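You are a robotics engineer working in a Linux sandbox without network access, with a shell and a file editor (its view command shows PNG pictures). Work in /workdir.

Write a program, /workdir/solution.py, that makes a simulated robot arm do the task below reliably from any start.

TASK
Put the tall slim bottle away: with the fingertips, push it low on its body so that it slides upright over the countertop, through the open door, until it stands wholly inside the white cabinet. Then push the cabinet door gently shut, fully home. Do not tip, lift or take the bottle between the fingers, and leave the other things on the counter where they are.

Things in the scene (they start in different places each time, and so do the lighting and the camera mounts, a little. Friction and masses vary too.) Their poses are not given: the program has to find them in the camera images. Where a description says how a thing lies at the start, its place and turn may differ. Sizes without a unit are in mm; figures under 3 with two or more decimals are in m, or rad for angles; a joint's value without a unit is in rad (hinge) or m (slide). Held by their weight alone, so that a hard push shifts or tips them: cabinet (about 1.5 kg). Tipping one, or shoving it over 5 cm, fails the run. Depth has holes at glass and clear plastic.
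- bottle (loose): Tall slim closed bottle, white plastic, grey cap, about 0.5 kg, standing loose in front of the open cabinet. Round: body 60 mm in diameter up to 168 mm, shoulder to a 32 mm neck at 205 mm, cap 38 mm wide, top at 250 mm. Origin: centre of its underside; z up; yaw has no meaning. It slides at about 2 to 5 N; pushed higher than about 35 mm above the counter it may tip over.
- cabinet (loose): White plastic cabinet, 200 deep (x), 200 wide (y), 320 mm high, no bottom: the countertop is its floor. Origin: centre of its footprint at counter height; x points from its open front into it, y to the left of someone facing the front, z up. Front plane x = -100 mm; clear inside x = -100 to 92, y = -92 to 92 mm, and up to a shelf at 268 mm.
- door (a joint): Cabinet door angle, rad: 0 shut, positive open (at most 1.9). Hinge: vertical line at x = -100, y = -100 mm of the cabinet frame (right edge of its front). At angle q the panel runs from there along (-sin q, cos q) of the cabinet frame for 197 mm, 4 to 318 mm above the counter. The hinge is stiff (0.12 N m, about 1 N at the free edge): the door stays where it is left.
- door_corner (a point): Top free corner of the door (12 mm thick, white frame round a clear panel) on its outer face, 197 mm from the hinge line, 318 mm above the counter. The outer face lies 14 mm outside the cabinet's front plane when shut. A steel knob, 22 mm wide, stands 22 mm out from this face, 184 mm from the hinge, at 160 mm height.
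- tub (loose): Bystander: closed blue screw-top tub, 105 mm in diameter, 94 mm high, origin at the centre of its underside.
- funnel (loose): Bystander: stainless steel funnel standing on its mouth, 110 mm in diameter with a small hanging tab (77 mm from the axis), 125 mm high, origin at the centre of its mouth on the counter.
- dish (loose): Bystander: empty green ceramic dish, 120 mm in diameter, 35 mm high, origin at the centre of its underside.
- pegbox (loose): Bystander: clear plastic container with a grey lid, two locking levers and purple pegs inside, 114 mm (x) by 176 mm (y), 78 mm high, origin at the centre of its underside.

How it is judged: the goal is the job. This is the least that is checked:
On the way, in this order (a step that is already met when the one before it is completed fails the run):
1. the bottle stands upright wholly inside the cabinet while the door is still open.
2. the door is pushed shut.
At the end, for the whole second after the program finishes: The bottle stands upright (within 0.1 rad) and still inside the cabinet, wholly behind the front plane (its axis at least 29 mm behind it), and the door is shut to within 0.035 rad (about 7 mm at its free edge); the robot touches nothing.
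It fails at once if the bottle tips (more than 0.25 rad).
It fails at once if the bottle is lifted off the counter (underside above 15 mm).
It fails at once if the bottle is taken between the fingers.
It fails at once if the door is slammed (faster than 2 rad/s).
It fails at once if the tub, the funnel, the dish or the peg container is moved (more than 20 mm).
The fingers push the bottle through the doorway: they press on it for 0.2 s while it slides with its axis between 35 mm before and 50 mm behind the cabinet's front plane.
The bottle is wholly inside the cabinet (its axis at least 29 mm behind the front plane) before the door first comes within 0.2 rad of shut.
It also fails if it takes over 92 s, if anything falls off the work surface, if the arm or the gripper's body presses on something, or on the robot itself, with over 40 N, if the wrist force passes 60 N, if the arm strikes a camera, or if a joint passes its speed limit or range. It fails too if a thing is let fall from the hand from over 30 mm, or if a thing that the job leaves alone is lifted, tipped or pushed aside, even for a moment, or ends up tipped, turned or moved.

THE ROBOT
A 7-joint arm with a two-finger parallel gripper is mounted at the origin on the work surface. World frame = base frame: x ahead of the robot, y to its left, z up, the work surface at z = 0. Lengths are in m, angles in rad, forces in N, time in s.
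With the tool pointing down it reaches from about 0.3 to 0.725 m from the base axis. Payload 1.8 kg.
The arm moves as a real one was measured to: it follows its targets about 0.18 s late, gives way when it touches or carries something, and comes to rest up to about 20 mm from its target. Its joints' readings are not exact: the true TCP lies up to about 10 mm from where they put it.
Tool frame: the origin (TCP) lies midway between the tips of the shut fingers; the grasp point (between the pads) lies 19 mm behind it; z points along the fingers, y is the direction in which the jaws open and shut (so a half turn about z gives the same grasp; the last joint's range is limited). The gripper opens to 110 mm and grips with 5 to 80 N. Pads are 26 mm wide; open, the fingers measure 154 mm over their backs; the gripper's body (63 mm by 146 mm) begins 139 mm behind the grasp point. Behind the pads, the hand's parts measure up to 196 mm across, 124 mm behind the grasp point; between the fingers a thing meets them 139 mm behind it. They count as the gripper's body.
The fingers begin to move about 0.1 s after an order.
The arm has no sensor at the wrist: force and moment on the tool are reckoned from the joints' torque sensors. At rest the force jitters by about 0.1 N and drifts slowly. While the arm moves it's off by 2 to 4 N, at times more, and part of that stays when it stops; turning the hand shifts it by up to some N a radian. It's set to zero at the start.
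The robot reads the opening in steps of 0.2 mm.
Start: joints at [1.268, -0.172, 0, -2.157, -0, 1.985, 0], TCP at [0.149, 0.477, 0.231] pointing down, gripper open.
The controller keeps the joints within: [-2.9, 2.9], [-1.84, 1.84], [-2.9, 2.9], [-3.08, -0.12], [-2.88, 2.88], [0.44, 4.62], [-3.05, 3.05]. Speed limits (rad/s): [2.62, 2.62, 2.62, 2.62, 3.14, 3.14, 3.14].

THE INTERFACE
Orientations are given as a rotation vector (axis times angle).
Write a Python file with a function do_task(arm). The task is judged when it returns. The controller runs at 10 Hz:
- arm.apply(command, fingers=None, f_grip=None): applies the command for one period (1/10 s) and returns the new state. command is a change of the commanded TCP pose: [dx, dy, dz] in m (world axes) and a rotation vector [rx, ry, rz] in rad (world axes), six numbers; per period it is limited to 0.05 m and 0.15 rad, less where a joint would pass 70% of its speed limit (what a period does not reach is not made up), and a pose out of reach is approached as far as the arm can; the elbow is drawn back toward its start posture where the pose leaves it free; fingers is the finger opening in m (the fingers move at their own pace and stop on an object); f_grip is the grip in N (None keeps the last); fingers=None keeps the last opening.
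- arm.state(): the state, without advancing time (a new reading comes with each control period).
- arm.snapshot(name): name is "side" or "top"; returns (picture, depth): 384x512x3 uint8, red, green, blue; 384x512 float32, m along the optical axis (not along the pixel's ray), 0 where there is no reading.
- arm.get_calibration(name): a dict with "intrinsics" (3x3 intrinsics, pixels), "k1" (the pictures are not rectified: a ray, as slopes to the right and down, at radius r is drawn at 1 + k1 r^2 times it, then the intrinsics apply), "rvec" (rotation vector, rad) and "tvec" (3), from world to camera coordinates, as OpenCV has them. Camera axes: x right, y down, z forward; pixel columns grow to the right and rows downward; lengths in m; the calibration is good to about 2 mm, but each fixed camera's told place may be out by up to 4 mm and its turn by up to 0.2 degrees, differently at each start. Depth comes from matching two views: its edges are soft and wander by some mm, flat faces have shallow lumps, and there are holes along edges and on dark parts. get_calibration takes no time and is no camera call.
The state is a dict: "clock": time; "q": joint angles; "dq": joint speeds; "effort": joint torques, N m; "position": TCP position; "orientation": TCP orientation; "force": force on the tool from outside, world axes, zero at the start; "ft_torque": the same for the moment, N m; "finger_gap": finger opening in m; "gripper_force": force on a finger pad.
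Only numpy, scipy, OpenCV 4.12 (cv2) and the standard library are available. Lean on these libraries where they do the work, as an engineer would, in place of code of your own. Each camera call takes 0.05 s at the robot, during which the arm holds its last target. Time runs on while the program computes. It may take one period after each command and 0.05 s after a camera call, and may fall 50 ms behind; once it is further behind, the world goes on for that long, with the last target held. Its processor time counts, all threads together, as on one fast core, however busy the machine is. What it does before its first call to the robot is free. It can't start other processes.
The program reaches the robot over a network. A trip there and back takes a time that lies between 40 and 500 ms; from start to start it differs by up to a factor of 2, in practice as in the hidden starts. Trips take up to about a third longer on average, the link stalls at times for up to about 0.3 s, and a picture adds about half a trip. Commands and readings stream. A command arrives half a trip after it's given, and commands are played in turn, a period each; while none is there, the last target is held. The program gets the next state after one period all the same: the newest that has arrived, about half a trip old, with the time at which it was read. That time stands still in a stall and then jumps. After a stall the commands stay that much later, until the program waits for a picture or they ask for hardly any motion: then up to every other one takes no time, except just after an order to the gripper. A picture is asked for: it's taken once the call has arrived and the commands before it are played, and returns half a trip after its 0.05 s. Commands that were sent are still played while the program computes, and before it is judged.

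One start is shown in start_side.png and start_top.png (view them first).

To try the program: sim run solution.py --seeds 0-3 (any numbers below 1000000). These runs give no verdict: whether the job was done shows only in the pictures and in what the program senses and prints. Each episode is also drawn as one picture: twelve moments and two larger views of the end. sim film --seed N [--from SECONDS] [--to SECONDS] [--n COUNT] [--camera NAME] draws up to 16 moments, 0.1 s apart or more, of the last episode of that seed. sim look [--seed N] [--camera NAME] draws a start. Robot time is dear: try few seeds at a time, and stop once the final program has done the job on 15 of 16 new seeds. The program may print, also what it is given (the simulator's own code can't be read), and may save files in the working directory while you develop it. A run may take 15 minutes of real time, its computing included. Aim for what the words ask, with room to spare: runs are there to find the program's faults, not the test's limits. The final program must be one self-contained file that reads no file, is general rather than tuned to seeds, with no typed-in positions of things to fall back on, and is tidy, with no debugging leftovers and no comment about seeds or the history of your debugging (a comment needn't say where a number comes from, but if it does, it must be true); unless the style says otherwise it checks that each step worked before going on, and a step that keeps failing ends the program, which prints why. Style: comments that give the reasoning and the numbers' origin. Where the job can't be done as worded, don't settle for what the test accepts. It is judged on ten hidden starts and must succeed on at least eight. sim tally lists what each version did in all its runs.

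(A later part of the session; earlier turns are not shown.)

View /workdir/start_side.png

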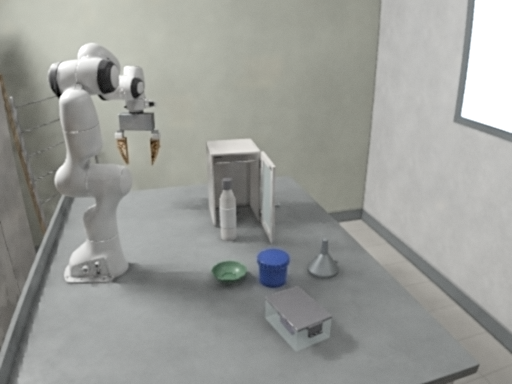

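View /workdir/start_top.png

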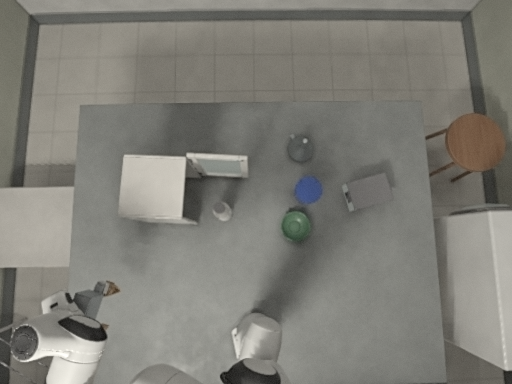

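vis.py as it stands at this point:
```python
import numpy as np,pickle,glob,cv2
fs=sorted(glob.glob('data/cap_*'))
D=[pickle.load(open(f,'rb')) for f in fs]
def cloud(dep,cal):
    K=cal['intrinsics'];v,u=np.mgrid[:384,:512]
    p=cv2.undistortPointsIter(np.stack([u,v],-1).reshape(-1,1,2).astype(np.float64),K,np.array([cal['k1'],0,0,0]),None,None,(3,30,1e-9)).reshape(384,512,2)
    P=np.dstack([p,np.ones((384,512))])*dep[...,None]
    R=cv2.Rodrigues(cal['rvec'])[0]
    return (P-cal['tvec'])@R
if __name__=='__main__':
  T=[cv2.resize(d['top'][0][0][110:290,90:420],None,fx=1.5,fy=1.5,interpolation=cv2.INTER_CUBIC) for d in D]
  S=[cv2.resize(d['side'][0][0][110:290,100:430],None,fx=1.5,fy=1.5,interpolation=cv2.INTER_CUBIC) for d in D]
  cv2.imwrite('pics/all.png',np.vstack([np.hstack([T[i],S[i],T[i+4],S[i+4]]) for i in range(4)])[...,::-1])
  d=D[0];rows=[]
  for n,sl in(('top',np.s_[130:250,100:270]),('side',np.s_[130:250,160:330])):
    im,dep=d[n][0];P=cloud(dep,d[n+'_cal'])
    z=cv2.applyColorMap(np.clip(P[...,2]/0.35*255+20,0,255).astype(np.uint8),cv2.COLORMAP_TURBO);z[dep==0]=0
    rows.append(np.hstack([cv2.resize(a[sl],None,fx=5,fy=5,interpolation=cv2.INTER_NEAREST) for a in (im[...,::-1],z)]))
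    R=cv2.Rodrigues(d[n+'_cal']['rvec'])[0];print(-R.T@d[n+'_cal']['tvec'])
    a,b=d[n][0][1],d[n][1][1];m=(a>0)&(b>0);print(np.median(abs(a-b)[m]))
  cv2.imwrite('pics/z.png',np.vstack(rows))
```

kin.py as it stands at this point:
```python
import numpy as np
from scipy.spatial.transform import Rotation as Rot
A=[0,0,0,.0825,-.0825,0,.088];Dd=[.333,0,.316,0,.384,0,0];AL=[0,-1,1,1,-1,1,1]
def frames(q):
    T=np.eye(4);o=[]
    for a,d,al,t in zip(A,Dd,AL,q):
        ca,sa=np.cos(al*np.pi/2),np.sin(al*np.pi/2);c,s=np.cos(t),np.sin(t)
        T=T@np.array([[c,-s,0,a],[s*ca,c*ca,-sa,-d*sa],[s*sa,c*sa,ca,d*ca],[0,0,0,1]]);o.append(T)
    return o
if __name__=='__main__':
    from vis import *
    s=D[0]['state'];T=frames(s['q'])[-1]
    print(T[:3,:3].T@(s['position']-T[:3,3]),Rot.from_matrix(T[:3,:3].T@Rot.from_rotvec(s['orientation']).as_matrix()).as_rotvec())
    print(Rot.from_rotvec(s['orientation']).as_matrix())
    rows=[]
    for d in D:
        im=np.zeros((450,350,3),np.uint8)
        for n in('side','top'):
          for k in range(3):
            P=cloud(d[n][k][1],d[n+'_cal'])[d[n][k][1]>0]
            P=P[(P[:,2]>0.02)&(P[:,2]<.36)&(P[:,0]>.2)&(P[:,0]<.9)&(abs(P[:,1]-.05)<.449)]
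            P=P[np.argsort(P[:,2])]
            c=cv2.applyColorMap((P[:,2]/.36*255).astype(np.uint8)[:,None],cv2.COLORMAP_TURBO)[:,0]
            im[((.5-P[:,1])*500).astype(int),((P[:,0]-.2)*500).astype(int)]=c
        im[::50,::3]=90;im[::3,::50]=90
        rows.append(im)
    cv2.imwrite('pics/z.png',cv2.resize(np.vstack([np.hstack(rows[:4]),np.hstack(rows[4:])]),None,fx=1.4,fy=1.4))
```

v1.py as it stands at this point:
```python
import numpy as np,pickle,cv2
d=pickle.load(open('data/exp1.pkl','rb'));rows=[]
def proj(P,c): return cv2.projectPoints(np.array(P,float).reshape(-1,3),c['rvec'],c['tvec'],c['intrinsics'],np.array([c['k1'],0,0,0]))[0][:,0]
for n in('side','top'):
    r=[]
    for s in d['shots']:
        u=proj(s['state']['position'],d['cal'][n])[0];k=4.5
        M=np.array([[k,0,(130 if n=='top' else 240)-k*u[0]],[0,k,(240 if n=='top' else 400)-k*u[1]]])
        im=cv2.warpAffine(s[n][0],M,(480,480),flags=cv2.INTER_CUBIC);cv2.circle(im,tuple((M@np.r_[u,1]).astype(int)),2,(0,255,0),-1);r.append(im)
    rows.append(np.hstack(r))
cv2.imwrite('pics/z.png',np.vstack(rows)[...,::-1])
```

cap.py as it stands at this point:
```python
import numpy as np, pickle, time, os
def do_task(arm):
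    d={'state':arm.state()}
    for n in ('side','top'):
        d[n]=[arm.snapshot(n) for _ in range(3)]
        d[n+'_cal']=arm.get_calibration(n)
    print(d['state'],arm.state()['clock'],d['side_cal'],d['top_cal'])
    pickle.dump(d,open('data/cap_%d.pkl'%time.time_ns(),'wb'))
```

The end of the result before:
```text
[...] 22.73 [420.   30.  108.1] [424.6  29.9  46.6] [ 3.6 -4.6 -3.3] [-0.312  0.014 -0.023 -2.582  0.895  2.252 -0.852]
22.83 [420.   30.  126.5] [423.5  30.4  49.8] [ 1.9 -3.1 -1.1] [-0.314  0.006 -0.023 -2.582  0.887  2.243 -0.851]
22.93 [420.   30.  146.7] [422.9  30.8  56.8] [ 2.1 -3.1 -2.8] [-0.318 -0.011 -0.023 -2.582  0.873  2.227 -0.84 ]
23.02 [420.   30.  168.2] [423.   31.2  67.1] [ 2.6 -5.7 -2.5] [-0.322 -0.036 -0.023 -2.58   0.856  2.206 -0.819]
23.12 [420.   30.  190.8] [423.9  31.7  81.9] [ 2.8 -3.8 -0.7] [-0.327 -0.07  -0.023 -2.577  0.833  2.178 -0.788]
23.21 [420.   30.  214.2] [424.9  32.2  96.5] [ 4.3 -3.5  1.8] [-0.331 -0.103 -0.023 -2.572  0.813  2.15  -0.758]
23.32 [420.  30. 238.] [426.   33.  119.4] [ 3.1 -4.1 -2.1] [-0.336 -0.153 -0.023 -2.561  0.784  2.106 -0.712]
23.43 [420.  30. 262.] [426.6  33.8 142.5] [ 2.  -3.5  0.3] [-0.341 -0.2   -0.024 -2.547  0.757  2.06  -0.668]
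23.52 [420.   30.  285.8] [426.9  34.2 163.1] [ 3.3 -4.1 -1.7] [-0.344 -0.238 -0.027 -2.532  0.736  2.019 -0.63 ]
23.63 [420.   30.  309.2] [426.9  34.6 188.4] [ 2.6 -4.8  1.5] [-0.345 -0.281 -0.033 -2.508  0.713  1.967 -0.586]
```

```bash
cd /workdir; sed -i 's/for _ in range(3)/for _ in range(1)/; /print(/d' cap.py; sim run cap.py --seeds 8-27 | tail -2
cat > per.py <<'E'
import cv2
import numpy as np
from scipy import ndimage, optimize
from scipy.spatial.transform import Rotation

CAB_HALF, CAB_INNER, CAB_HEIGHT = 0.100, 0.092, 0.320
DOOR_WIDTH, DOOR_TOP, DOOR_INNER, DOOR_OUTER, DOOR_MAX = 0.197, 0.318, 0.002, 0.014, 1.9
BOTTLE_R, BODY_TOP, CAP_R, BOTTLE_TOP = 0.030, 0.168, 0.019, 0.250
FINGER_HALF = 0.013
UP = np.array([0.0, 0.0, 1.0])


class Failure(Exception):
    """A step did not work; the message says why."""


def heading(angle):
    """Horizontal unit vector(s) at an angle from the world x axis."""
    return np.stack([np.cos(angle), np.sin(angle), np.zeros_like(angle)], axis=-1)


def at_height(point, z):
    return np.array([point[0], point[1], z])


class Cabinet:
    """The cabinet's frame, and the door's geometry within it."""

    def __init__(self, x, y, yaw):
        self.origin, self.yaw = np.array([x, y, 0.0]), yaw
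        self.axes = np.stack([heading(yaw), heading(yaw + np.pi / 2), UP])

    def to_world(self, local):
        return self.origin + np.asarray(local) @ self.axes

    def to_local(self, points):
        return (points - self.origin) @ self.axes.T

    def depth_of(self, point):
        """How far a point lies behind the front plane."""
        return self.to_local(point)[..., 0] + CAB_HALF

    def door_axes(self, angle):
        """Unit vectors along the door from its hinge, and out of its outer face."""
        return heading(self.yaw + angle + np.pi / 2), heading(self.yaw + angle + np.pi)

    def door_point(self, angle, radius, out, z):
        along, normal = self.door_axes(angle)
        return self.to_world([-CAB_HALF, -CAB_HALF, z]) + np.multiply.outer(radius, along) + out * normal


class Camera:
    def __init__(self, arm, name):
        self.arm, self.name = arm, name
        cal = arm.get_calibration(name)
        self.matrix = np.asarray(cal["intrinsics"], float)
        self.distortion = np.array([cal["k1"], 0.0, 0.0, 0.0])
        self.rvec, self.tvec = np.asarray(cal["rvec"], float), np.asarray(cal["tvec"], float)
        rotation = cv2.Rodrigues(self.rvec)[0]
        self.centre = -rotation.T @ self.tvec
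        pixels = np.mgrid[:384, :512][::-1].reshape(2, -1).T.astype(float)
        slopes = cv2.undistortPoints(pixels[:, None], self.matrix, self.distortion)[:, 0]
        self.rays = (np.c_[slopes, np.ones(len(slopes))] @ rotation).reshape(384, 512, 3)
        self.rotation = rotation

    def project(self, points):
        """Pixel (row, column) of world points of any array shape."""
        local = points @ self.rotation.T + self.tvec
        slopes = local[..., :2] / local[..., 2:]
        slopes = slopes * (1 + self.distortion[0] * np.sum(slopes ** 2, axis=-1, keepdims=True))
        return (slopes @ self.matrix[:2, :2].T + self.matrix[:2, 2])[..., ::-1]

    def on_plane(self, mask, z):
        """Where the rays of the masked pixels meet the horizontal plane at height z."""
        rays = self.rays[mask]
        return self.centre + rays * ((z - self.centre[2]) / rays[:, 2:])

    def look(self):
        return View(self, *self.arm.snapshot(self.name))


class View:
    """One picture, with its depth turned into world points (NaN in the holes)."""

    def __init__(self, camera, picture, depth):
        self.camera, self.rgb = camera, picture.astype(np.float32)
        self.grey = self.rgb.mean(axis=2)
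        offsets = camera.rays * np.where(depth > 0, depth, np.nan)[..., None]
        # The depth's scale is off by up to about 1 %: set it so that the counter lies at z = 0.
        raw = camera.centre + offsets
        counter = (np.abs(raw[..., 2]) < 0.03) & (np.hypot(raw[..., 0], raw[..., 1]) < 0.8)
        self.scale = np.median(-camera.centre[2] / offsets[counter][:, 2])
        self.points = camera.centre + offsets * self.scale

    def sample(self, image, points):
        pixels = np.moveaxis(self.camera.project(points), -1, 0)
        return ndimage.map_coordinates(image, pixels, order=1, mode="nearest")

    def contrast(self, points, outward, reach=0.003):
        """Log brightness ratio across an edge, inside over outside; reach is about a pixel."""
        return np.log((self.sample(self.grey, points - reach * outward) + 10)
                      / (self.sample(self.grey, points + reach * outward) + 10))


def maximise(score, start, steps):
    """Local maximum of score near start; steps sets the first moves' size on each axis."""
    start, steps = np.asarray(start, float), np.asarray(steps, float)
    simplex = np.vstack([np.zeros(len(start)), np.eye(len(start))])
    result = optimize.minimize(lambda u: -score(start + u * steps), simplex[0], method="Nelder-Mead",
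                               options={"initial_simplex": simplex, "xatol": 0.03, "fatol": 1e-3})
    return start + result.x * steps


def refine_cabinet(view, guess, with_front=True):
    """Fit the white top's outline to the colour picture, whose edges are truer than the depth's."""
    normals = heading(np.arange(4) * np.pi / 2)
    if not with_front:
        normals = normals[[0, 1, 3]]
    along = np.linspace(-0.085, 0.085, 30)[:, None, None] * np.cross(UP, normals)
    outline = CAB_HALF * normals + along + CAB_HEIGHT * UP

    def score(pose):
        cabinet = Cabinet(*pose)
        return np.tanh(2 * view.contrast(cabinet.to_world(outline), normals @ cabinet.axes)).mean()

    return Cabinet(*maximise(score, [*guess.origin[:2], guess.yaw], [0.002, 0.002, 0.02]))


def door_support(view, cabinet, angles):
    """For each angle, the share of the door's top rail that the depth points confirm."""
    points = view.points[np.abs(view.points[..., 2] - DOOR_TOP + 0.02) < 0.04]
    points = points - cabinet.door_point(0.0, 0.0, 0.0, 0.0)
    points = points[np.hypot(points[:, 0], points[:, 1]) < DOOR_WIDTH]
    along, normal = cabinet.door_axes(angles)
    on_rail = (np.abs(points @ normal.T - 0.008) < 0.008) & (points @ along.T > 0.06)
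    return on_rail.sum(axis=0)


def refine_door(view, cabinet, guess, span):
    """Door angle within guess +- span, from the bright top rail in the colour picture."""
    radii = np.linspace(0.08, DOOR_WIDTH - 0.008, 36)
    angles = np.arange(max(guess - span, -0.04), guess + span, 0.002)
    scores = []
    for angle in angles:
        normal = cabinet.door_axes(angle)[1]
        outer = view.contrast(cabinet.door_point(angle, radii, DOOR_OUTER, DOOR_TOP), normal)
        inner = view.contrast(cabinet.door_point(angle, radii, DOOR_INNER, DOOR_TOP), -normal)
        scores.append(np.tanh(2 * outer).mean() + np.tanh(2 * inner).mean())
    return angles[np.argmax(scores)], max(scores)


def find_cabinet(view):
    """The cabinet and its door angle: a 200 mm square at 320 mm height with a rail at one corner."""
    level = (np.abs(view.points[..., 2] - CAB_HEIGHT) < 0.015).astype(np.uint8)
    level = cv2.morphologyEx(level, cv2.MORPH_CLOSE, np.ones((3, 3), np.uint8))
    # An opening 13 pixels (40 mm) wide strips off the door's rail.
    level = cv2.morphologyEx(level, cv2.MORPH_OPEN, cv2.getStructuringElement(cv2.MORPH_ELLIPSE, (13, 13)))
    labels, count = ndimage.label(level)
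    squares = []
    for label in range(1, count + 1):
        outline = view.camera.on_plane(labels == label, CAB_HEIGHT)[:, :2].astype(np.float32)
        centre, size, degrees = cv2.minAreaRect(outline)
        squares.append((np.abs(np.array(size) - 2 * CAB_HALF).max(), *centre, np.radians(degrees)))
    if not squares or min(squares)[0] > 0.03:
        raise Failure("the cabinet's top is not in the top camera's view")
    square = refine_cabinet(view, Cabinet(*min(squares)[1:]))
    angles = np.arange(0.6, DOOR_MAX + 0.05, 0.02)
    turns = [Cabinet(*square.origin[:2], (square.yaw + k * np.pi / 2 + np.pi) % (2 * np.pi) - np.pi) for k in range(4)]
    support = np.array([door_support(view, cabinet, angles) for cabinet in turns])
    turn, index = np.unravel_index(support.argmax(), support.shape)
    if support.max() < 20:
        raise Failure("no open door is seen on the cabinet")
    return turns[turn], angles[index], support.max()


def bottle_points(view, cabinet, door, low, high):
    """Depth points in a height band, in front of the cabinet and clear of the door."""
    points = view.points[(view.points[..., 2] > low) & (view.points[..., 2] < high)]
    local = cabinet.to_local(points)
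    from_door = (points - cabinet.door_point(door, 0.0, 0.0, 0.0)) @ cabinet.door_axes(door)[1]
    return points[(local[:, 0] < -CAB_HALF - 0.01) & (local[:, 0] > -0.4) & (np.abs(local[:, 1]) < 0.2) & (from_door < -0.02)]


def refine_bottle(view, guess):
    """Fit the cap's rim and the body's flanks to the edges in the top camera's colour picture."""
    towards = view.camera.centre - guess
    angle = np.arctan2(towards[1], towards[0])
    ring = heading(angle + np.linspace(0, 2 * np.pi, 32, endpoint=False))
    far = heading(angle + np.linspace(0.5 * np.pi, 0.75 * np.pi, 5))
    flanks = np.repeat(heading(angle + np.array([-0.5, 0.5]) * np.pi), 16, axis=0)
    normals = np.vstack([ring, flanks])
    model = np.vstack([CAP_R * ring + BOTTLE_TOP * UP,
                       BOTTLE_R * flanks + np.outer(np.tile(np.linspace(0.03, BODY_TOP, 16), 2), UP)])
    grid = np.arange(-0.010, 0.0101, 0.001)
    centres = at_height(guess, 0.0) + np.stack(np.meshgrid(grid, grid, [0.0]), axis=-1).reshape(-1, 3)
    scores = np.tanh(4 * np.abs(view.contrast(centres[:, None] + model, normals))).mean(axis=1)
    return centres[scores.argmax()], scores.max()


def cap_centre(view, points):
    """Middle of the densest cap-sized patch among points at the cap's height."""
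    if len(points) < 20:
        raise Failure("the bottle's cap is not in view")
    rays = points - view.camera.centre
    flat = view.camera.centre + rays * (BOTTLE_TOP - view.camera.centre[2]) / rays[:, 2:]
    near = np.linalg.norm(flat[:, None] - flat, axis=2) < CAP_R + 0.006
    return flat[near[near.sum(axis=1).argmax()]].mean(axis=0), near.sum(axis=1).max()
E
cat > tp.py <<'E'
from per import *
from vis import D
import time,sys
np.set_printoptions(suppress=True,precision=1,linewidth=200)
class A:
    def __init__(s,d):s.d=d
    def get_calibration(s,n):return s.d[n+'_cal']
    def snapshot(s,n):return s.d[n][0]
ims=[]
for i,d in enumerate(D):
    c=Camera(A(d),'top');t=time.time();v=c.look()
    cab,q0,sup=find_cabinet(v);q,sc=refine_door(v,cab,q0,.1)
    g,n=cap_centre(v,bottle_points(v,cab,q,.235,.27));b,bs=refine_bottle(v,g)
    print(i,'%.3f'%v.scale,cab.origin[:2]*1e3,'yaw %.2f door %.2f %.3f (%d %.2f)'%(cab.yaw,q0,q,sup,sc),'bottle',b[:2]*1e3,cab.to_local(b)[:2]*1e3,(b-g)[:2]*1e3,n,'%.2f'%bs,'edge',cab.door_point(q,.197,.014,0)[:2]*1e3,'t %.2f'%(time.time()-t))
    u=c.project(cab.to_world([-.1,0,.3]));k=3;M=np.array([[k,0,230-k*u[1]],[0,k,150-k*u[0]]])
    im=cv2.warpAffine(d['top'][0][0],M,(480,290),flags=cv2.INTER_CUBIC)
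    ring=heading(np.linspace(0,6.28,12))
    for P in [cab.to_world([[x,y,.32] for x in(-.1,.1) for y in (-.1,.1)]),cab.door_point(q,np.linspace(0,.197,6),.014,.318),b+.019*ring+.25*UP]:
        for p in c.project(P): cv2.circle(im,tuple(np.round(M@[p[1],p[0],1]).astype(int)),1,(255,0,0),-1)
    ims.append(im)
cv2.imwrite('pics/z.png',np.vstack([np.hstack(ims[i:i+4]) for i in range(0,28,4)])[...,::-1])
E
python3 tp.py
```

View /workdir/pics/z.png

```text
  peaks (forces smoothed over 0.04 s; joint_speed as a share of its limit): {'wrist_N': 0.05, 'joint_speed': 0.0}
20 run
0 1.000 [454.  392.6] yaw 1.43 door 1.50 1.520 (101 1.28) bottle [400.9 195.1] [-203.    24.7] [2. 0.] 42 0.68 edge [515.   83.5] t 0.14
1 1.004 [603.  340.8] yaw 1.31 door 1.60 1.628 (170 1.37) bottle [548.8 163.5] [-185.3    5.9] [9. 3.] 56 0.83 edge [646.4  22.4] t 0.17
2 0.994 [581.1 334.1] yaw 1.53 door 1.56 1.566 (188 1.03) bottle [526.2 133.2] [-203.1   46.1] [7. 5.] 52 0.65 edge [681.   32.3] t 0.22
3 1.005 [489.6 371.8] yaw 1.38 door 1.50 1.528 (128 1.34) bottle [426.9 195.7] [-184.8   28. ] [4. 9.] 49 0.75 edge [536.7  59.8] t 0.19
4 1.001 [598.8 344.7] yaw 1.30 door 1.60 1.616 (144 1.05) bottle [494.8 155. ] [-210.4   50.4] [-2. -3.] 66 0.57 edge [639.4  26.7] t 0.18
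5 1.005 [585.7 335.9] yaw 1.35 door 1.50 1.510 (170 1.30) bottle [522.3 139.9] [-205.2   19.1] [8. 5.] 54 0.80 edge [620.4  23.4] t 0.19
6 1.002 [600.3 321.4] yaw 1.39 door 1.68 1.706 (153 0.94) bottle [523.  135.8] [-196.7   41.8] [-1. -1.] 64 0.47 edge [684.3   7.3] t 0.20
7 0.998 [585.6 352.9] yaw 1.34 door 1.54 1.564 (153 1.22) bottle [550.3 182.6] [-173.9   -4.6] [8. 6.] 44 0.67 edge [627.2  37.9] t 0.18
8 0.999 [579.9 387.2] yaw 1.48 door 1.64 1.658 (173 1.14) bottle [516.3 219. ] [-173.3   48.2] [5. 8.] 71 0.81 edge [684.   81.7] t 0.19
9 0.997 [552.9 440.5] yaw 1.32 door 1.60 1.608 (140 1.15) bottle [459.1 236.4] [-221.2   39.5] [3. 4.] 57 0.67 edge [595.8 123.2] t 0.19
10 1.000 [540.5 325.2] yaw 1.29 door 1.50 1.528 (138 1.01) bottle [490.9 156.9] [-175.4    1.2] [3. 0.] 68 0.58 edge [559.8  10.2] t 0.19
11 1.002 [481.2 380.2] yaw 1.48 door 1.68 1.692 (155 1.08) bottle [439.2 174.9] [-208.2   23.7] [0. 2.] 55 0.61 edge [592.6  75.4] t 0.21
12 0.997 [491.6 332.2] yaw 1.32 door 1.56 1.574 (145 1.31) bottle [401.9 131.5] [-216.5   38.1] [2. 1.] 48 0.63 edge [530.4  16.2] t 0.21
13 0.999 [619.1 306.3] yaw 1.35 door 1.50 1.514 (143 1.15) bottle [549.3 145.3] [-172.4   32.8] [5. 3.] 54 0.74 edge [654.2  -6.5] t 0.22
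14 0.998 [519.5 447.5] yaw 1.51 door 1.62 1.642 (130 1.42) bottle [464.1 254.2] [-196.5   42.9] [3. 2.] 51 0.73 edge [628.1 144.4] t 0.21
15 1.010 [558.4 330.9] yaw 1.29 door 1.60 1.628 (139 1.34) bottle [455.1 127.5] [-224.    43.2] [-1. -2.] 55 0.60 edge [597.2  11.9] t 0.13
16 0.997 [535.8 391.3] yaw 1.38 door 1.54 1.550 (156 1.28) bottle [476.2 194.9] [-204.2   20.2] [4. 5.] 60 0.63 edge [585.8  78.4] t 0.14
17 0.998 [495.3 393.7] yaw 1.37 door 1.62 1.636 (126 1.30) bottle [399.7 178.5] [-230.    50.5] [4. 0.] 51 0.58 edge [560.2  78.6] t 0.12
18 0.999 [498.8 374. ] yaw 1.30 door 1.68 1.706 (116 1.23) bottle [412.8 192.3] [-197.9   34.9] [3. 5.] 56 0.72 edge [556.6  53.9] t 0.13
19 0.998 [481.8 340. ] yaw 1.30 door 1.54 1.564 (133 1.40) bottle [389.3 171.4] [-187.2   43.9] [-1.  5.] 57 0.65 edge [510.7  23.6] t 0.12
20 1.002 [478.7 344.2] yaw 1.42 door 1.56 1.588 (95 1.22) bottle [440.7 120.6] [-226.7    3.6] [ 4. -1.] 49 0.57 edge [549.7  33.1] t 0.13
21 1.011 [529.1 448.3] yaw 1.30 door 1.62 1.640 (142 1.21) bottle [462.7 289.3] [-170.9   21.7] [3. 6.] 67 0.74 edge [573.4 129.4] t 0.13
22 1.001 [549.8 257.5] yaw 1.45 door 1.56 1.600 (108 1.33) bottle [481.8  95.5] [-169.1   47.4] [4. 3.] 66 0.75 edge [631.9 -51.6] t 0.12
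23 0.998 [594.2 324.4] yaw 1.31 door 1.60 1.642 (112 1.37) bottle [534.2 150.7] [-183.3   12.6] [-4. -2.] 52 0.51 edge [640.6   5.7] t 0.13
24 0.999 [514.9 419.5] yaw 1.44 door 1.54 1.564 (128 1.43) bottle [476.6 248.4] [-174.6   15. ] [5. 4.] 46 0.90 edge [586.7 109.9] t 0.12
25 0.991 [561.8 231.9] yaw 1.38 door 1.46 1.496 (136 1.24) bottle [465.1  31.1] [-215.6   56.4] [5. 2.] 60 0.49 edge [602.2 -79.1] t 0.13
26 1.000 [581.5 324.2] yaw 1.37 door 1.68 1.706 (165 1.33) bottle [550.7 145.5] [-181.2   -6.3] [7. 5.] 69 0.59 edge [659.1   8.4] t 0.14
27 0.997 [549.5 250.4] yaw 1.46 door 1.64 1.668 (151 1.01) bottle [491.3  59.3] [-196.2   37.6] [ 3. -0.] 48 0.67 edge [650.5 -56.8] t 0.14
```

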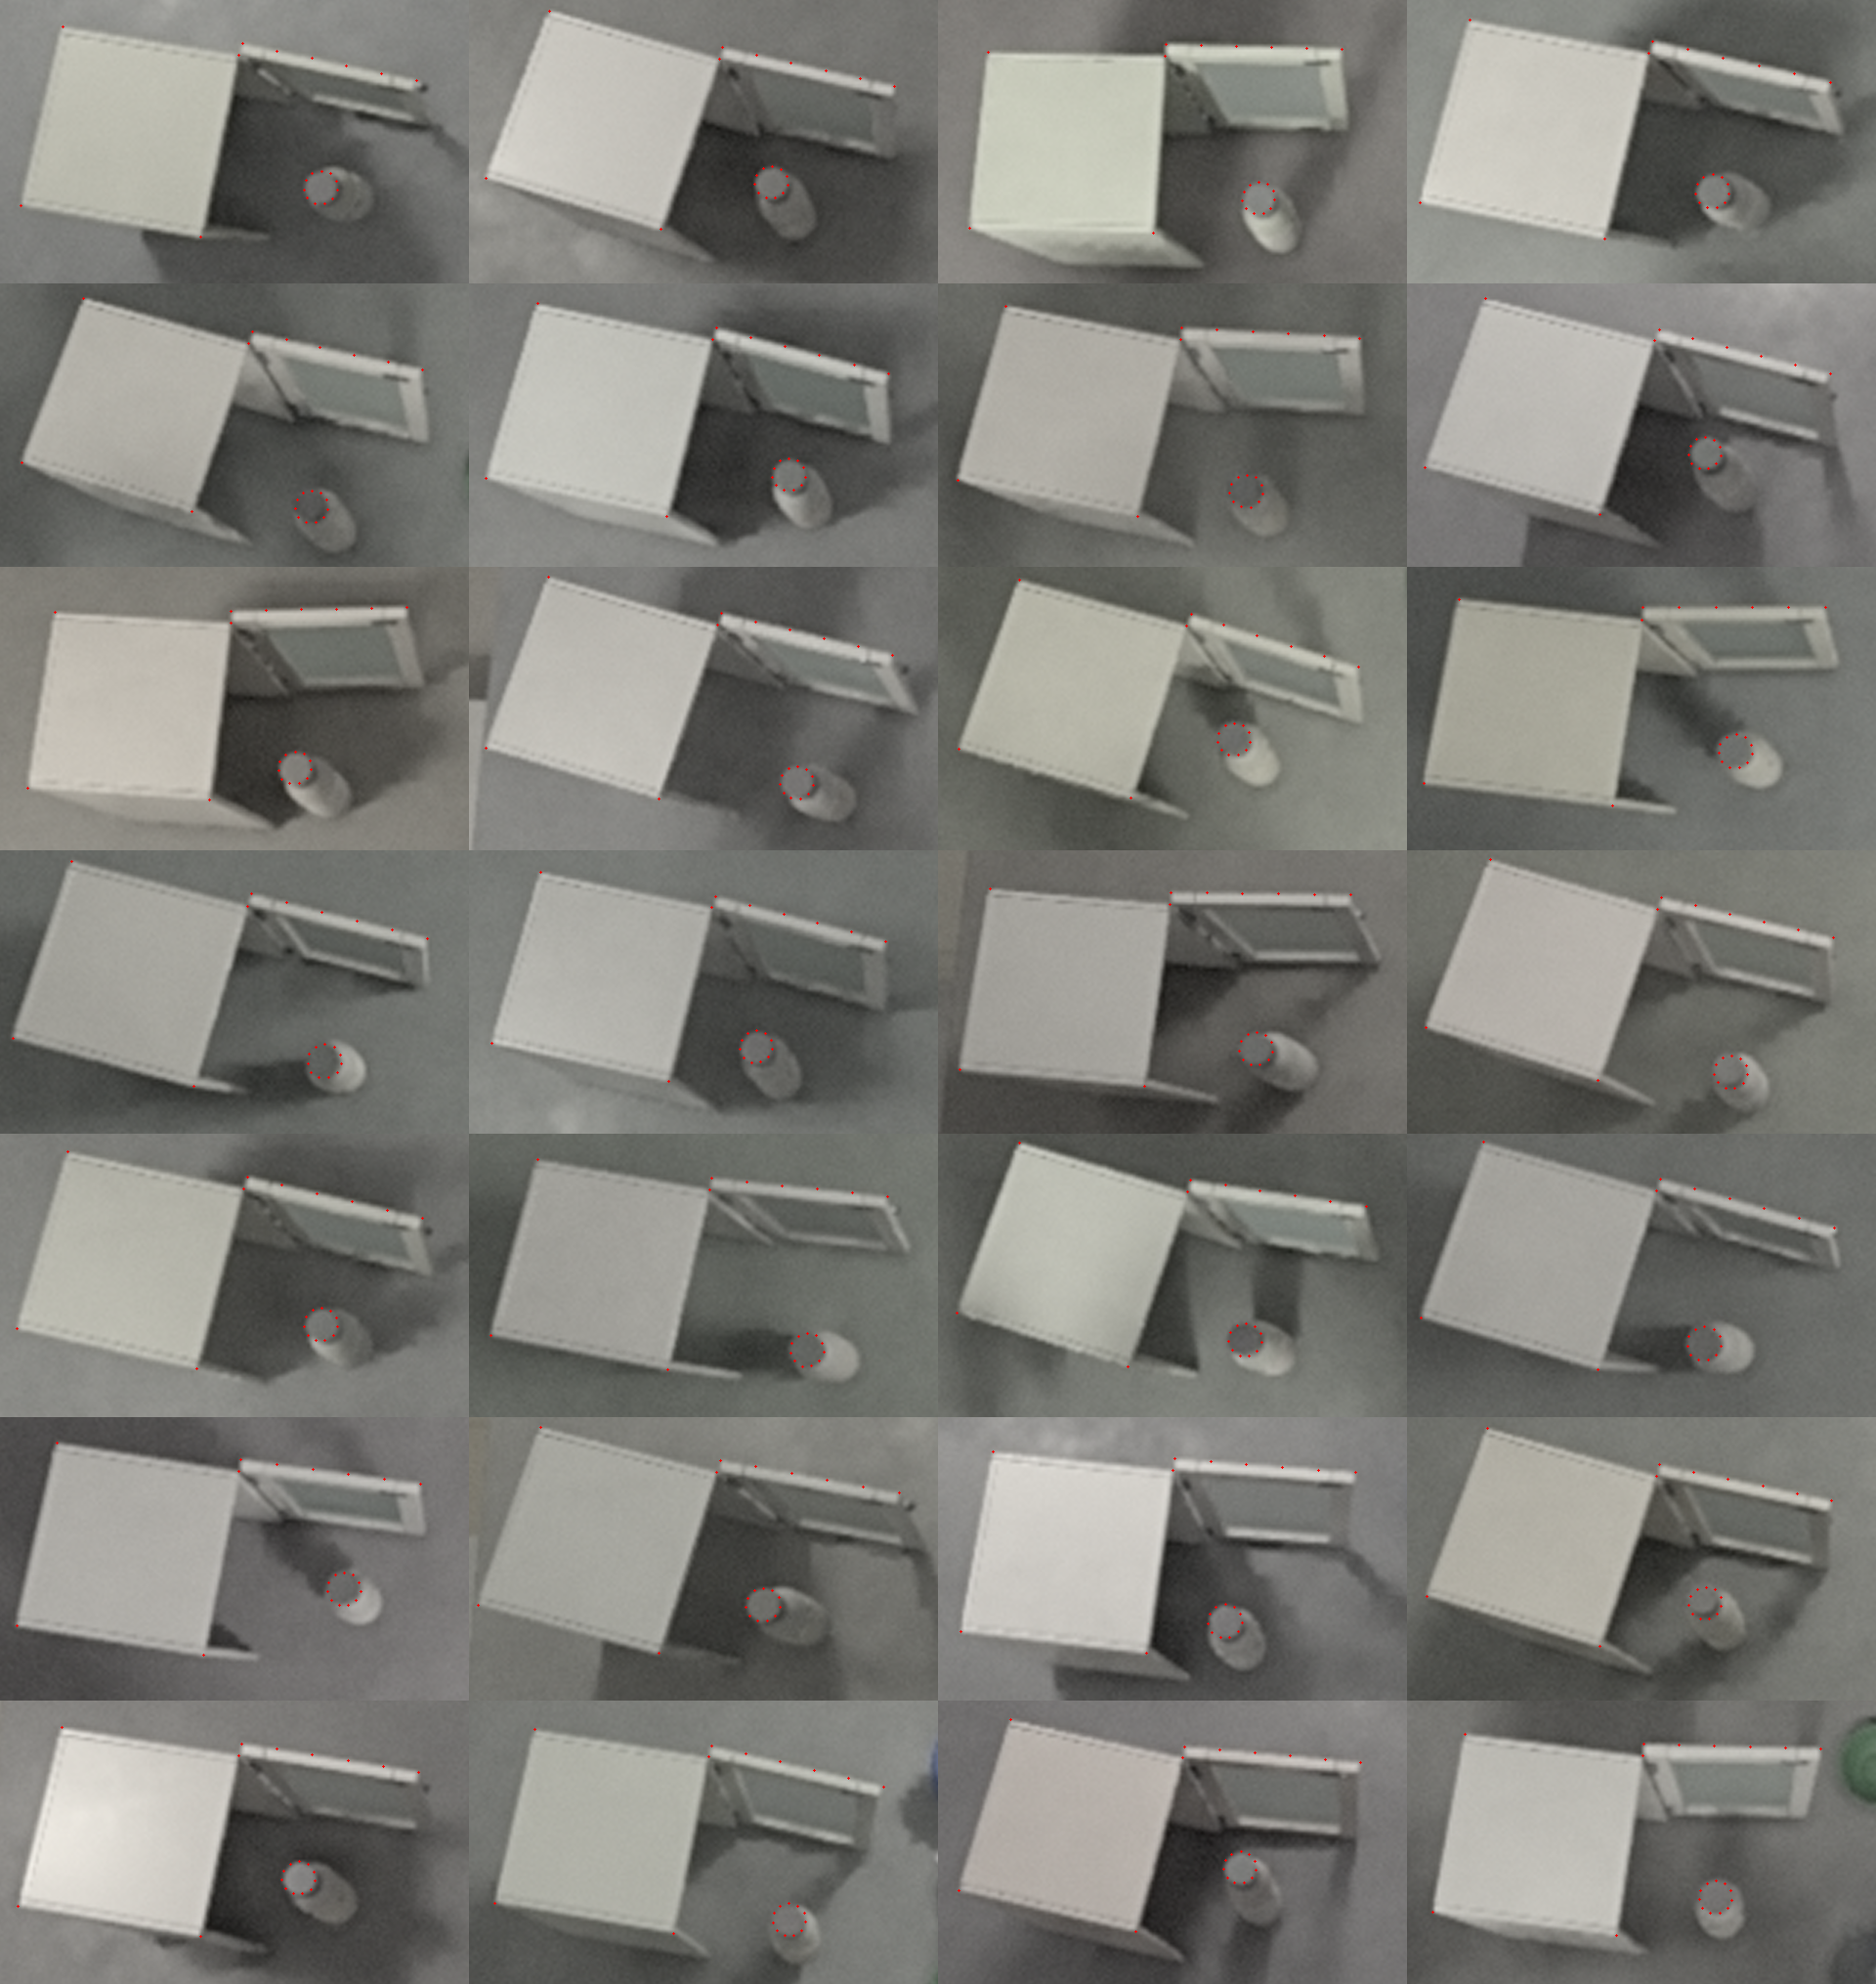

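```bash
cd /workdir; cat > tc.py <<'E'
from per import *
from vis import D
from kin import frames
np.set_printoptions(suppress=True,precision=2,linewidth=200)
class A:
    def __init__(s,d):s.d=d
    def get_calibration(s,n):return s.d[n+'_cal']
    def snapshot(s,n):return s.d[n][0]
def tool(yaw,t):
    z=np.array([np.cos(t)*np.cos(yaw),np.cos(t)*np.sin(yaw),-np.sin(t)]);x=np.array([np.sin(yaw),-np.cos(yaw),0])
    return np.c_[x,np.cross(z,x),z]
B=np.array([[.013,.02,0,.05],[.013,.035,.05,.1],[.02,.048,.1,.158],[.032,.073,.158,.235],[.08,.08,.235,.40]])
def clr(P,tip,R):
    L=(P-tip)@R
    return min(np.linalg.norm(np.maximum(0,np.c_[abs(L[:,0])-a,abs(L[:,1])-b,abs(L[:,2]+(c+d)/2)-(d-c)/2]),axis=1).min() for a,b,c,d in B)
q0=np.array([1.268,-.172,0,-2.157,0,1.985,0])
def ik(p,R):
    def f(q):
        T=frames(q)[-1];return np.r_[100*(T[:3,3]+.3483*T[:3,2]-p),30*Rotation.from_matrix(T[:3,:3]@R.T).as_rotvec(),.05*(q-q0)[2]]
    r=optimize.least_squares(f,[0,0,0,-2,0,2,0]);return r.x,np.linalg.norm(r.fun[:3])*10
for i,d in enumerate(D):
    v=Camera(A(d),'top').look();cab,q,sup=find_cabinet(v);q,sc=refine_door(v,cab,q,.1)
    g,n=cap_centre(v,bottle_points(v,cab,q,.235,.27));b,bs=refine_bottle(v,g)
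    dv=cab.to_world([-.03,0,0])-b;yaw=np.arctan2(dv[1],dv[0]);tip=at_height(b-.05*heading(yaw),.018)
    P=v.points[(v.points[...,2]>.02)&(v.points[...,2]<.14)];P=P[(cab.to_local(P)[:,0]<cab.to_local(b)[0]-.06)&(np.hypot(P[:,0],P[:,1])>.2)]
    P=P[np.linalg.norm((P-cab.door_point(q,.19,0,0))[:,:2],axis=1)>.05]
    print(i,'%.2f'%yaw,tip[:2],[int(1e3*clr(P,tip,tool(yaw,np.radians(t)))) for t in(42,46,50,54,58)],ik(tip,tool(yaw,.87))[0],*ik(cab.door_point(q,.15,.06,.27),tool(.7,1.25)))
E
python3 tc.py
```

```text
0 1.29 [0.39 0.15] [74, 94, 113, 130, 147] [-0.01 -0.05 -0.   -2.8   1.36  2.45 -0.95] [ 0.13 -0.2  -0.   -2.19  0.22  2.25  0.88] 3.3306690738754696e-13
1 1.27 [0.53 0.12] [48, 63, 78, 94, 111] [-0.08  0.26 -0.   -2.36  1.18  2.39 -0.78] [-0.    0.19 -0.   -1.71  0.24  2.13  0.76] 2.002685474353479e-13
2 1.27 [0.51 0.09] [16, 34, 51, 68, 85] [-0.16  0.22 -0.   -2.42  1.15  2.37 -0.82] [ 0.03  0.29  0.   -1.58  0.23  2.11  0.8 ] 1.249000902703301e-13
3 1.20 [0.41 0.15] [77, 85, 95, 106, 118] [ 0.03 -0.03 -0.   -2.77  1.46  2.5  -0.93] [ 0.07 -0.14  0.   -2.12  0.24  2.23  0.82] 2.0014830212433607e-13
4 1.03 [0.47 0.11] [29, 43, 58, 73, 88] [-0.02  0.05 -0.   -2.66  1.53  2.55 -0.88] [ 0.01  0.17 -0.   -1.73  0.24  2.14  0.77] 2.0816681711721685e-14
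5 1.24 [0.51 0.09] [70, 82, 93, 104, 116] [-0.14  0.2  -0.   -2.45  1.19  2.39 -0.83] [-0.01  0.12 -0.   -1.8   0.25  2.16  0.75] 5.721958498152797e-14
6 1.14 [0.5  0.09] [48, 66, 83, 100, 117] [-0.12  0.16 -0.   -2.52  1.31  2.45 -0.83] [-0.01  0.3   0.   -1.56  0.24  2.09  0.76] 2.482534153247273e-13
7 1.37 [0.54 0.13] [91, 114, 125, 125, 125] [-0.06  0.31 -0.   -2.29  1.1   2.34 -0.77] [ 0.02  0.14  0.   -1.78  0.24  2.16  0.78] 2.4864100871503535e-13
8 1.16 [0.5  0.17] [78, 98, 118, 136, 153] [ 0.1   0.15  0.   -2.53  1.47  2.54 -0.82] [ 0.1   0.3   0.   -1.56  0.21  2.12  0.89] 1.570092458683775e-13
9 1.11 [0.44 0.19] [131, 146, 162, 178, 194] [ 0.19  0.02  0.   -2.71  1.67  2.6  -0.9 ] [ 0.17  0.06 -0.   -1.89  0.2   2.22  0.94] 4.996003610813204e-13
10 1.28 [0.48 0.11] [42, 62, 80, 99, 116] [-0.11  0.15 -0.   -2.53  1.21  2.39 -0.86] [-0.03 -0.06 -0.   -2.02  0.26  2.19  0.71] 2.0014830212433607e-13
11 1.35 [0.43 0.13] [41, 59, 75, 92, 109] [-0.09  0.07  0.   -2.64  1.21  2.39 -0.91] [ 0.12  0.01  0.   -1.95  0.22  2.22  0.88] 2.5172027167143306e-13
12 1.12 [0.38 0.09] [36, 46, 59, 73, 86] [-0.17 -0.11 -0.   -2.87  1.38  2.46 -0.97] [-0.01 -0.16 -0.   -2.13  0.26  2.21  0.73] 2.0014830212433607e-13
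13 1.12 [0.53 0.1 ] [57, 76, 94, 111, 128] [-0.08  0.2  -0.   -2.45  1.32  2.47 -0.79] [-0.05  0.23  0.   -1.65  0.25  2.11  0.71] 2.7930664118462255e-13
14 1.25 [0.45 0.21] [66, 85, 104, 121, 138] [ 0.17  0.08 -0.   -2.62  1.49  2.53 -0.86] [ 0.22  0.15 -0.   -1.77  0.18  2.2   1.  ] 4.1910000110727263e-13
15 1.07 [0.43 0.08] [50, 62, 74, 84, 95] [-0.13 -0.01  0.   -2.75  1.42  2.49 -0.92] [-0.02  0.04  0.   -1.9   0.25  2.17  0.73] 5.594315114139762e-14
16 1.26 [0.46 0.15] [78, 98, 117, 135, 152] [-0.    0.1  -0.   -2.6   1.33  2.46 -0.87] [ 0.1   0.01 -0.   -1.94  0.22  2.21  0.86] 1.5944364291470362e-13
17 1.12 [0.38 0.13] [97, 111, 125, 133, 142] [ 0.01 -0.13  0.   -2.89  1.54  2.53 -0.96] [ 0.11 -0.07  0.   -2.04  0.22  2.23  0.87] 1.671106944322084e-13
18 1.10 [0.39 0.15] [90, 106, 123, 139, 156] [ 0.07 -0.11 -0.   -2.87  1.62  2.56 -0.95] [ 0.07 -0.09 -0.   -2.06  0.24  2.22  0.82] 1.1443916996305594e-13
19 1.03 [0.36 0.13] [97, 104, 112, 120, 128] [ 0.04 -0.2  -0.   -2.97  1.67  2.57 -0.98] [-0.   -0.21  0.   -2.19  0.26  2.21  0.74] 1.576213700060856e-13
20 1.40 [0.43 0.07] [56, 68, 81, 95, 108] [-0.24  0.12 -0.   -2.57  1.04  2.3  -0.94] [ 0.03 -0.11 -0.   -2.09  0.25  2.21  0.78] 2.220446049250313e-13
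21 1.15 [0.44 0.24] [124, 124, 124, 124, 124] [ 0.33  0.07 -0.   -2.64  1.74  2.64 -0.88] [ 0.19 -0.   -0.   -1.97  0.2   2.24  0.96] 4.996003610813204e-13
22 1.12 [0.46 0.05] [64, 75, 87, 99, 111] [-0.23  0.08 -0.   -2.63  1.27  2.42 -0.89] [-0.11  0.15  0.   -1.76  0.27  2.12  0.64] 1.2648025775023737e-13
23 1.22 [0.52 0.1 ] [37, 57, 76, 95, 112] [-0.1   0.21 -0.   -2.43  1.23  2.41 -0.81] [-0.03  0.17  0.   -1.73  0.25  2.13  0.73] 1.2719202621569003e-13
24 1.33 [0.46 0.2 ] [84, 104, 124, 142, 158] [ 0.12  0.14 -0.   -2.54  1.35  2.47 -0.84] [ 0.16  0.02 -0.   -1.94  0.21  2.23  0.93] 2.719479911021037e-13
25 1.08 [ 0.44 -0.01] [45, 56, 65, 72, 79] [-0.42  0.08  0.   -2.63  1.16  2.36 -0.92] [-0.18  0.09  0.   -1.83  0.29  2.11  0.57] 1.3092278833360677e-13
26 1.41 [0.54 0.1 ] [51, 68, 85, 102, 119] [-0.15  0.34 -0.   -2.24  1.01  2.28 -0.79] [-0.01  0.22 -0.   -1.67  0.24  2.12  0.75] 3.7238012298709096e-13
27 1.24 [0.48 0.01] [0, 0, 0, 8, 19] [-0.35  0.18 -0.   -2.47  1.05  2.3  -0.89] [-0.11  0.2  -0.   -1.7   0.27  2.1   0.65] 2.485502207437336e-13
```

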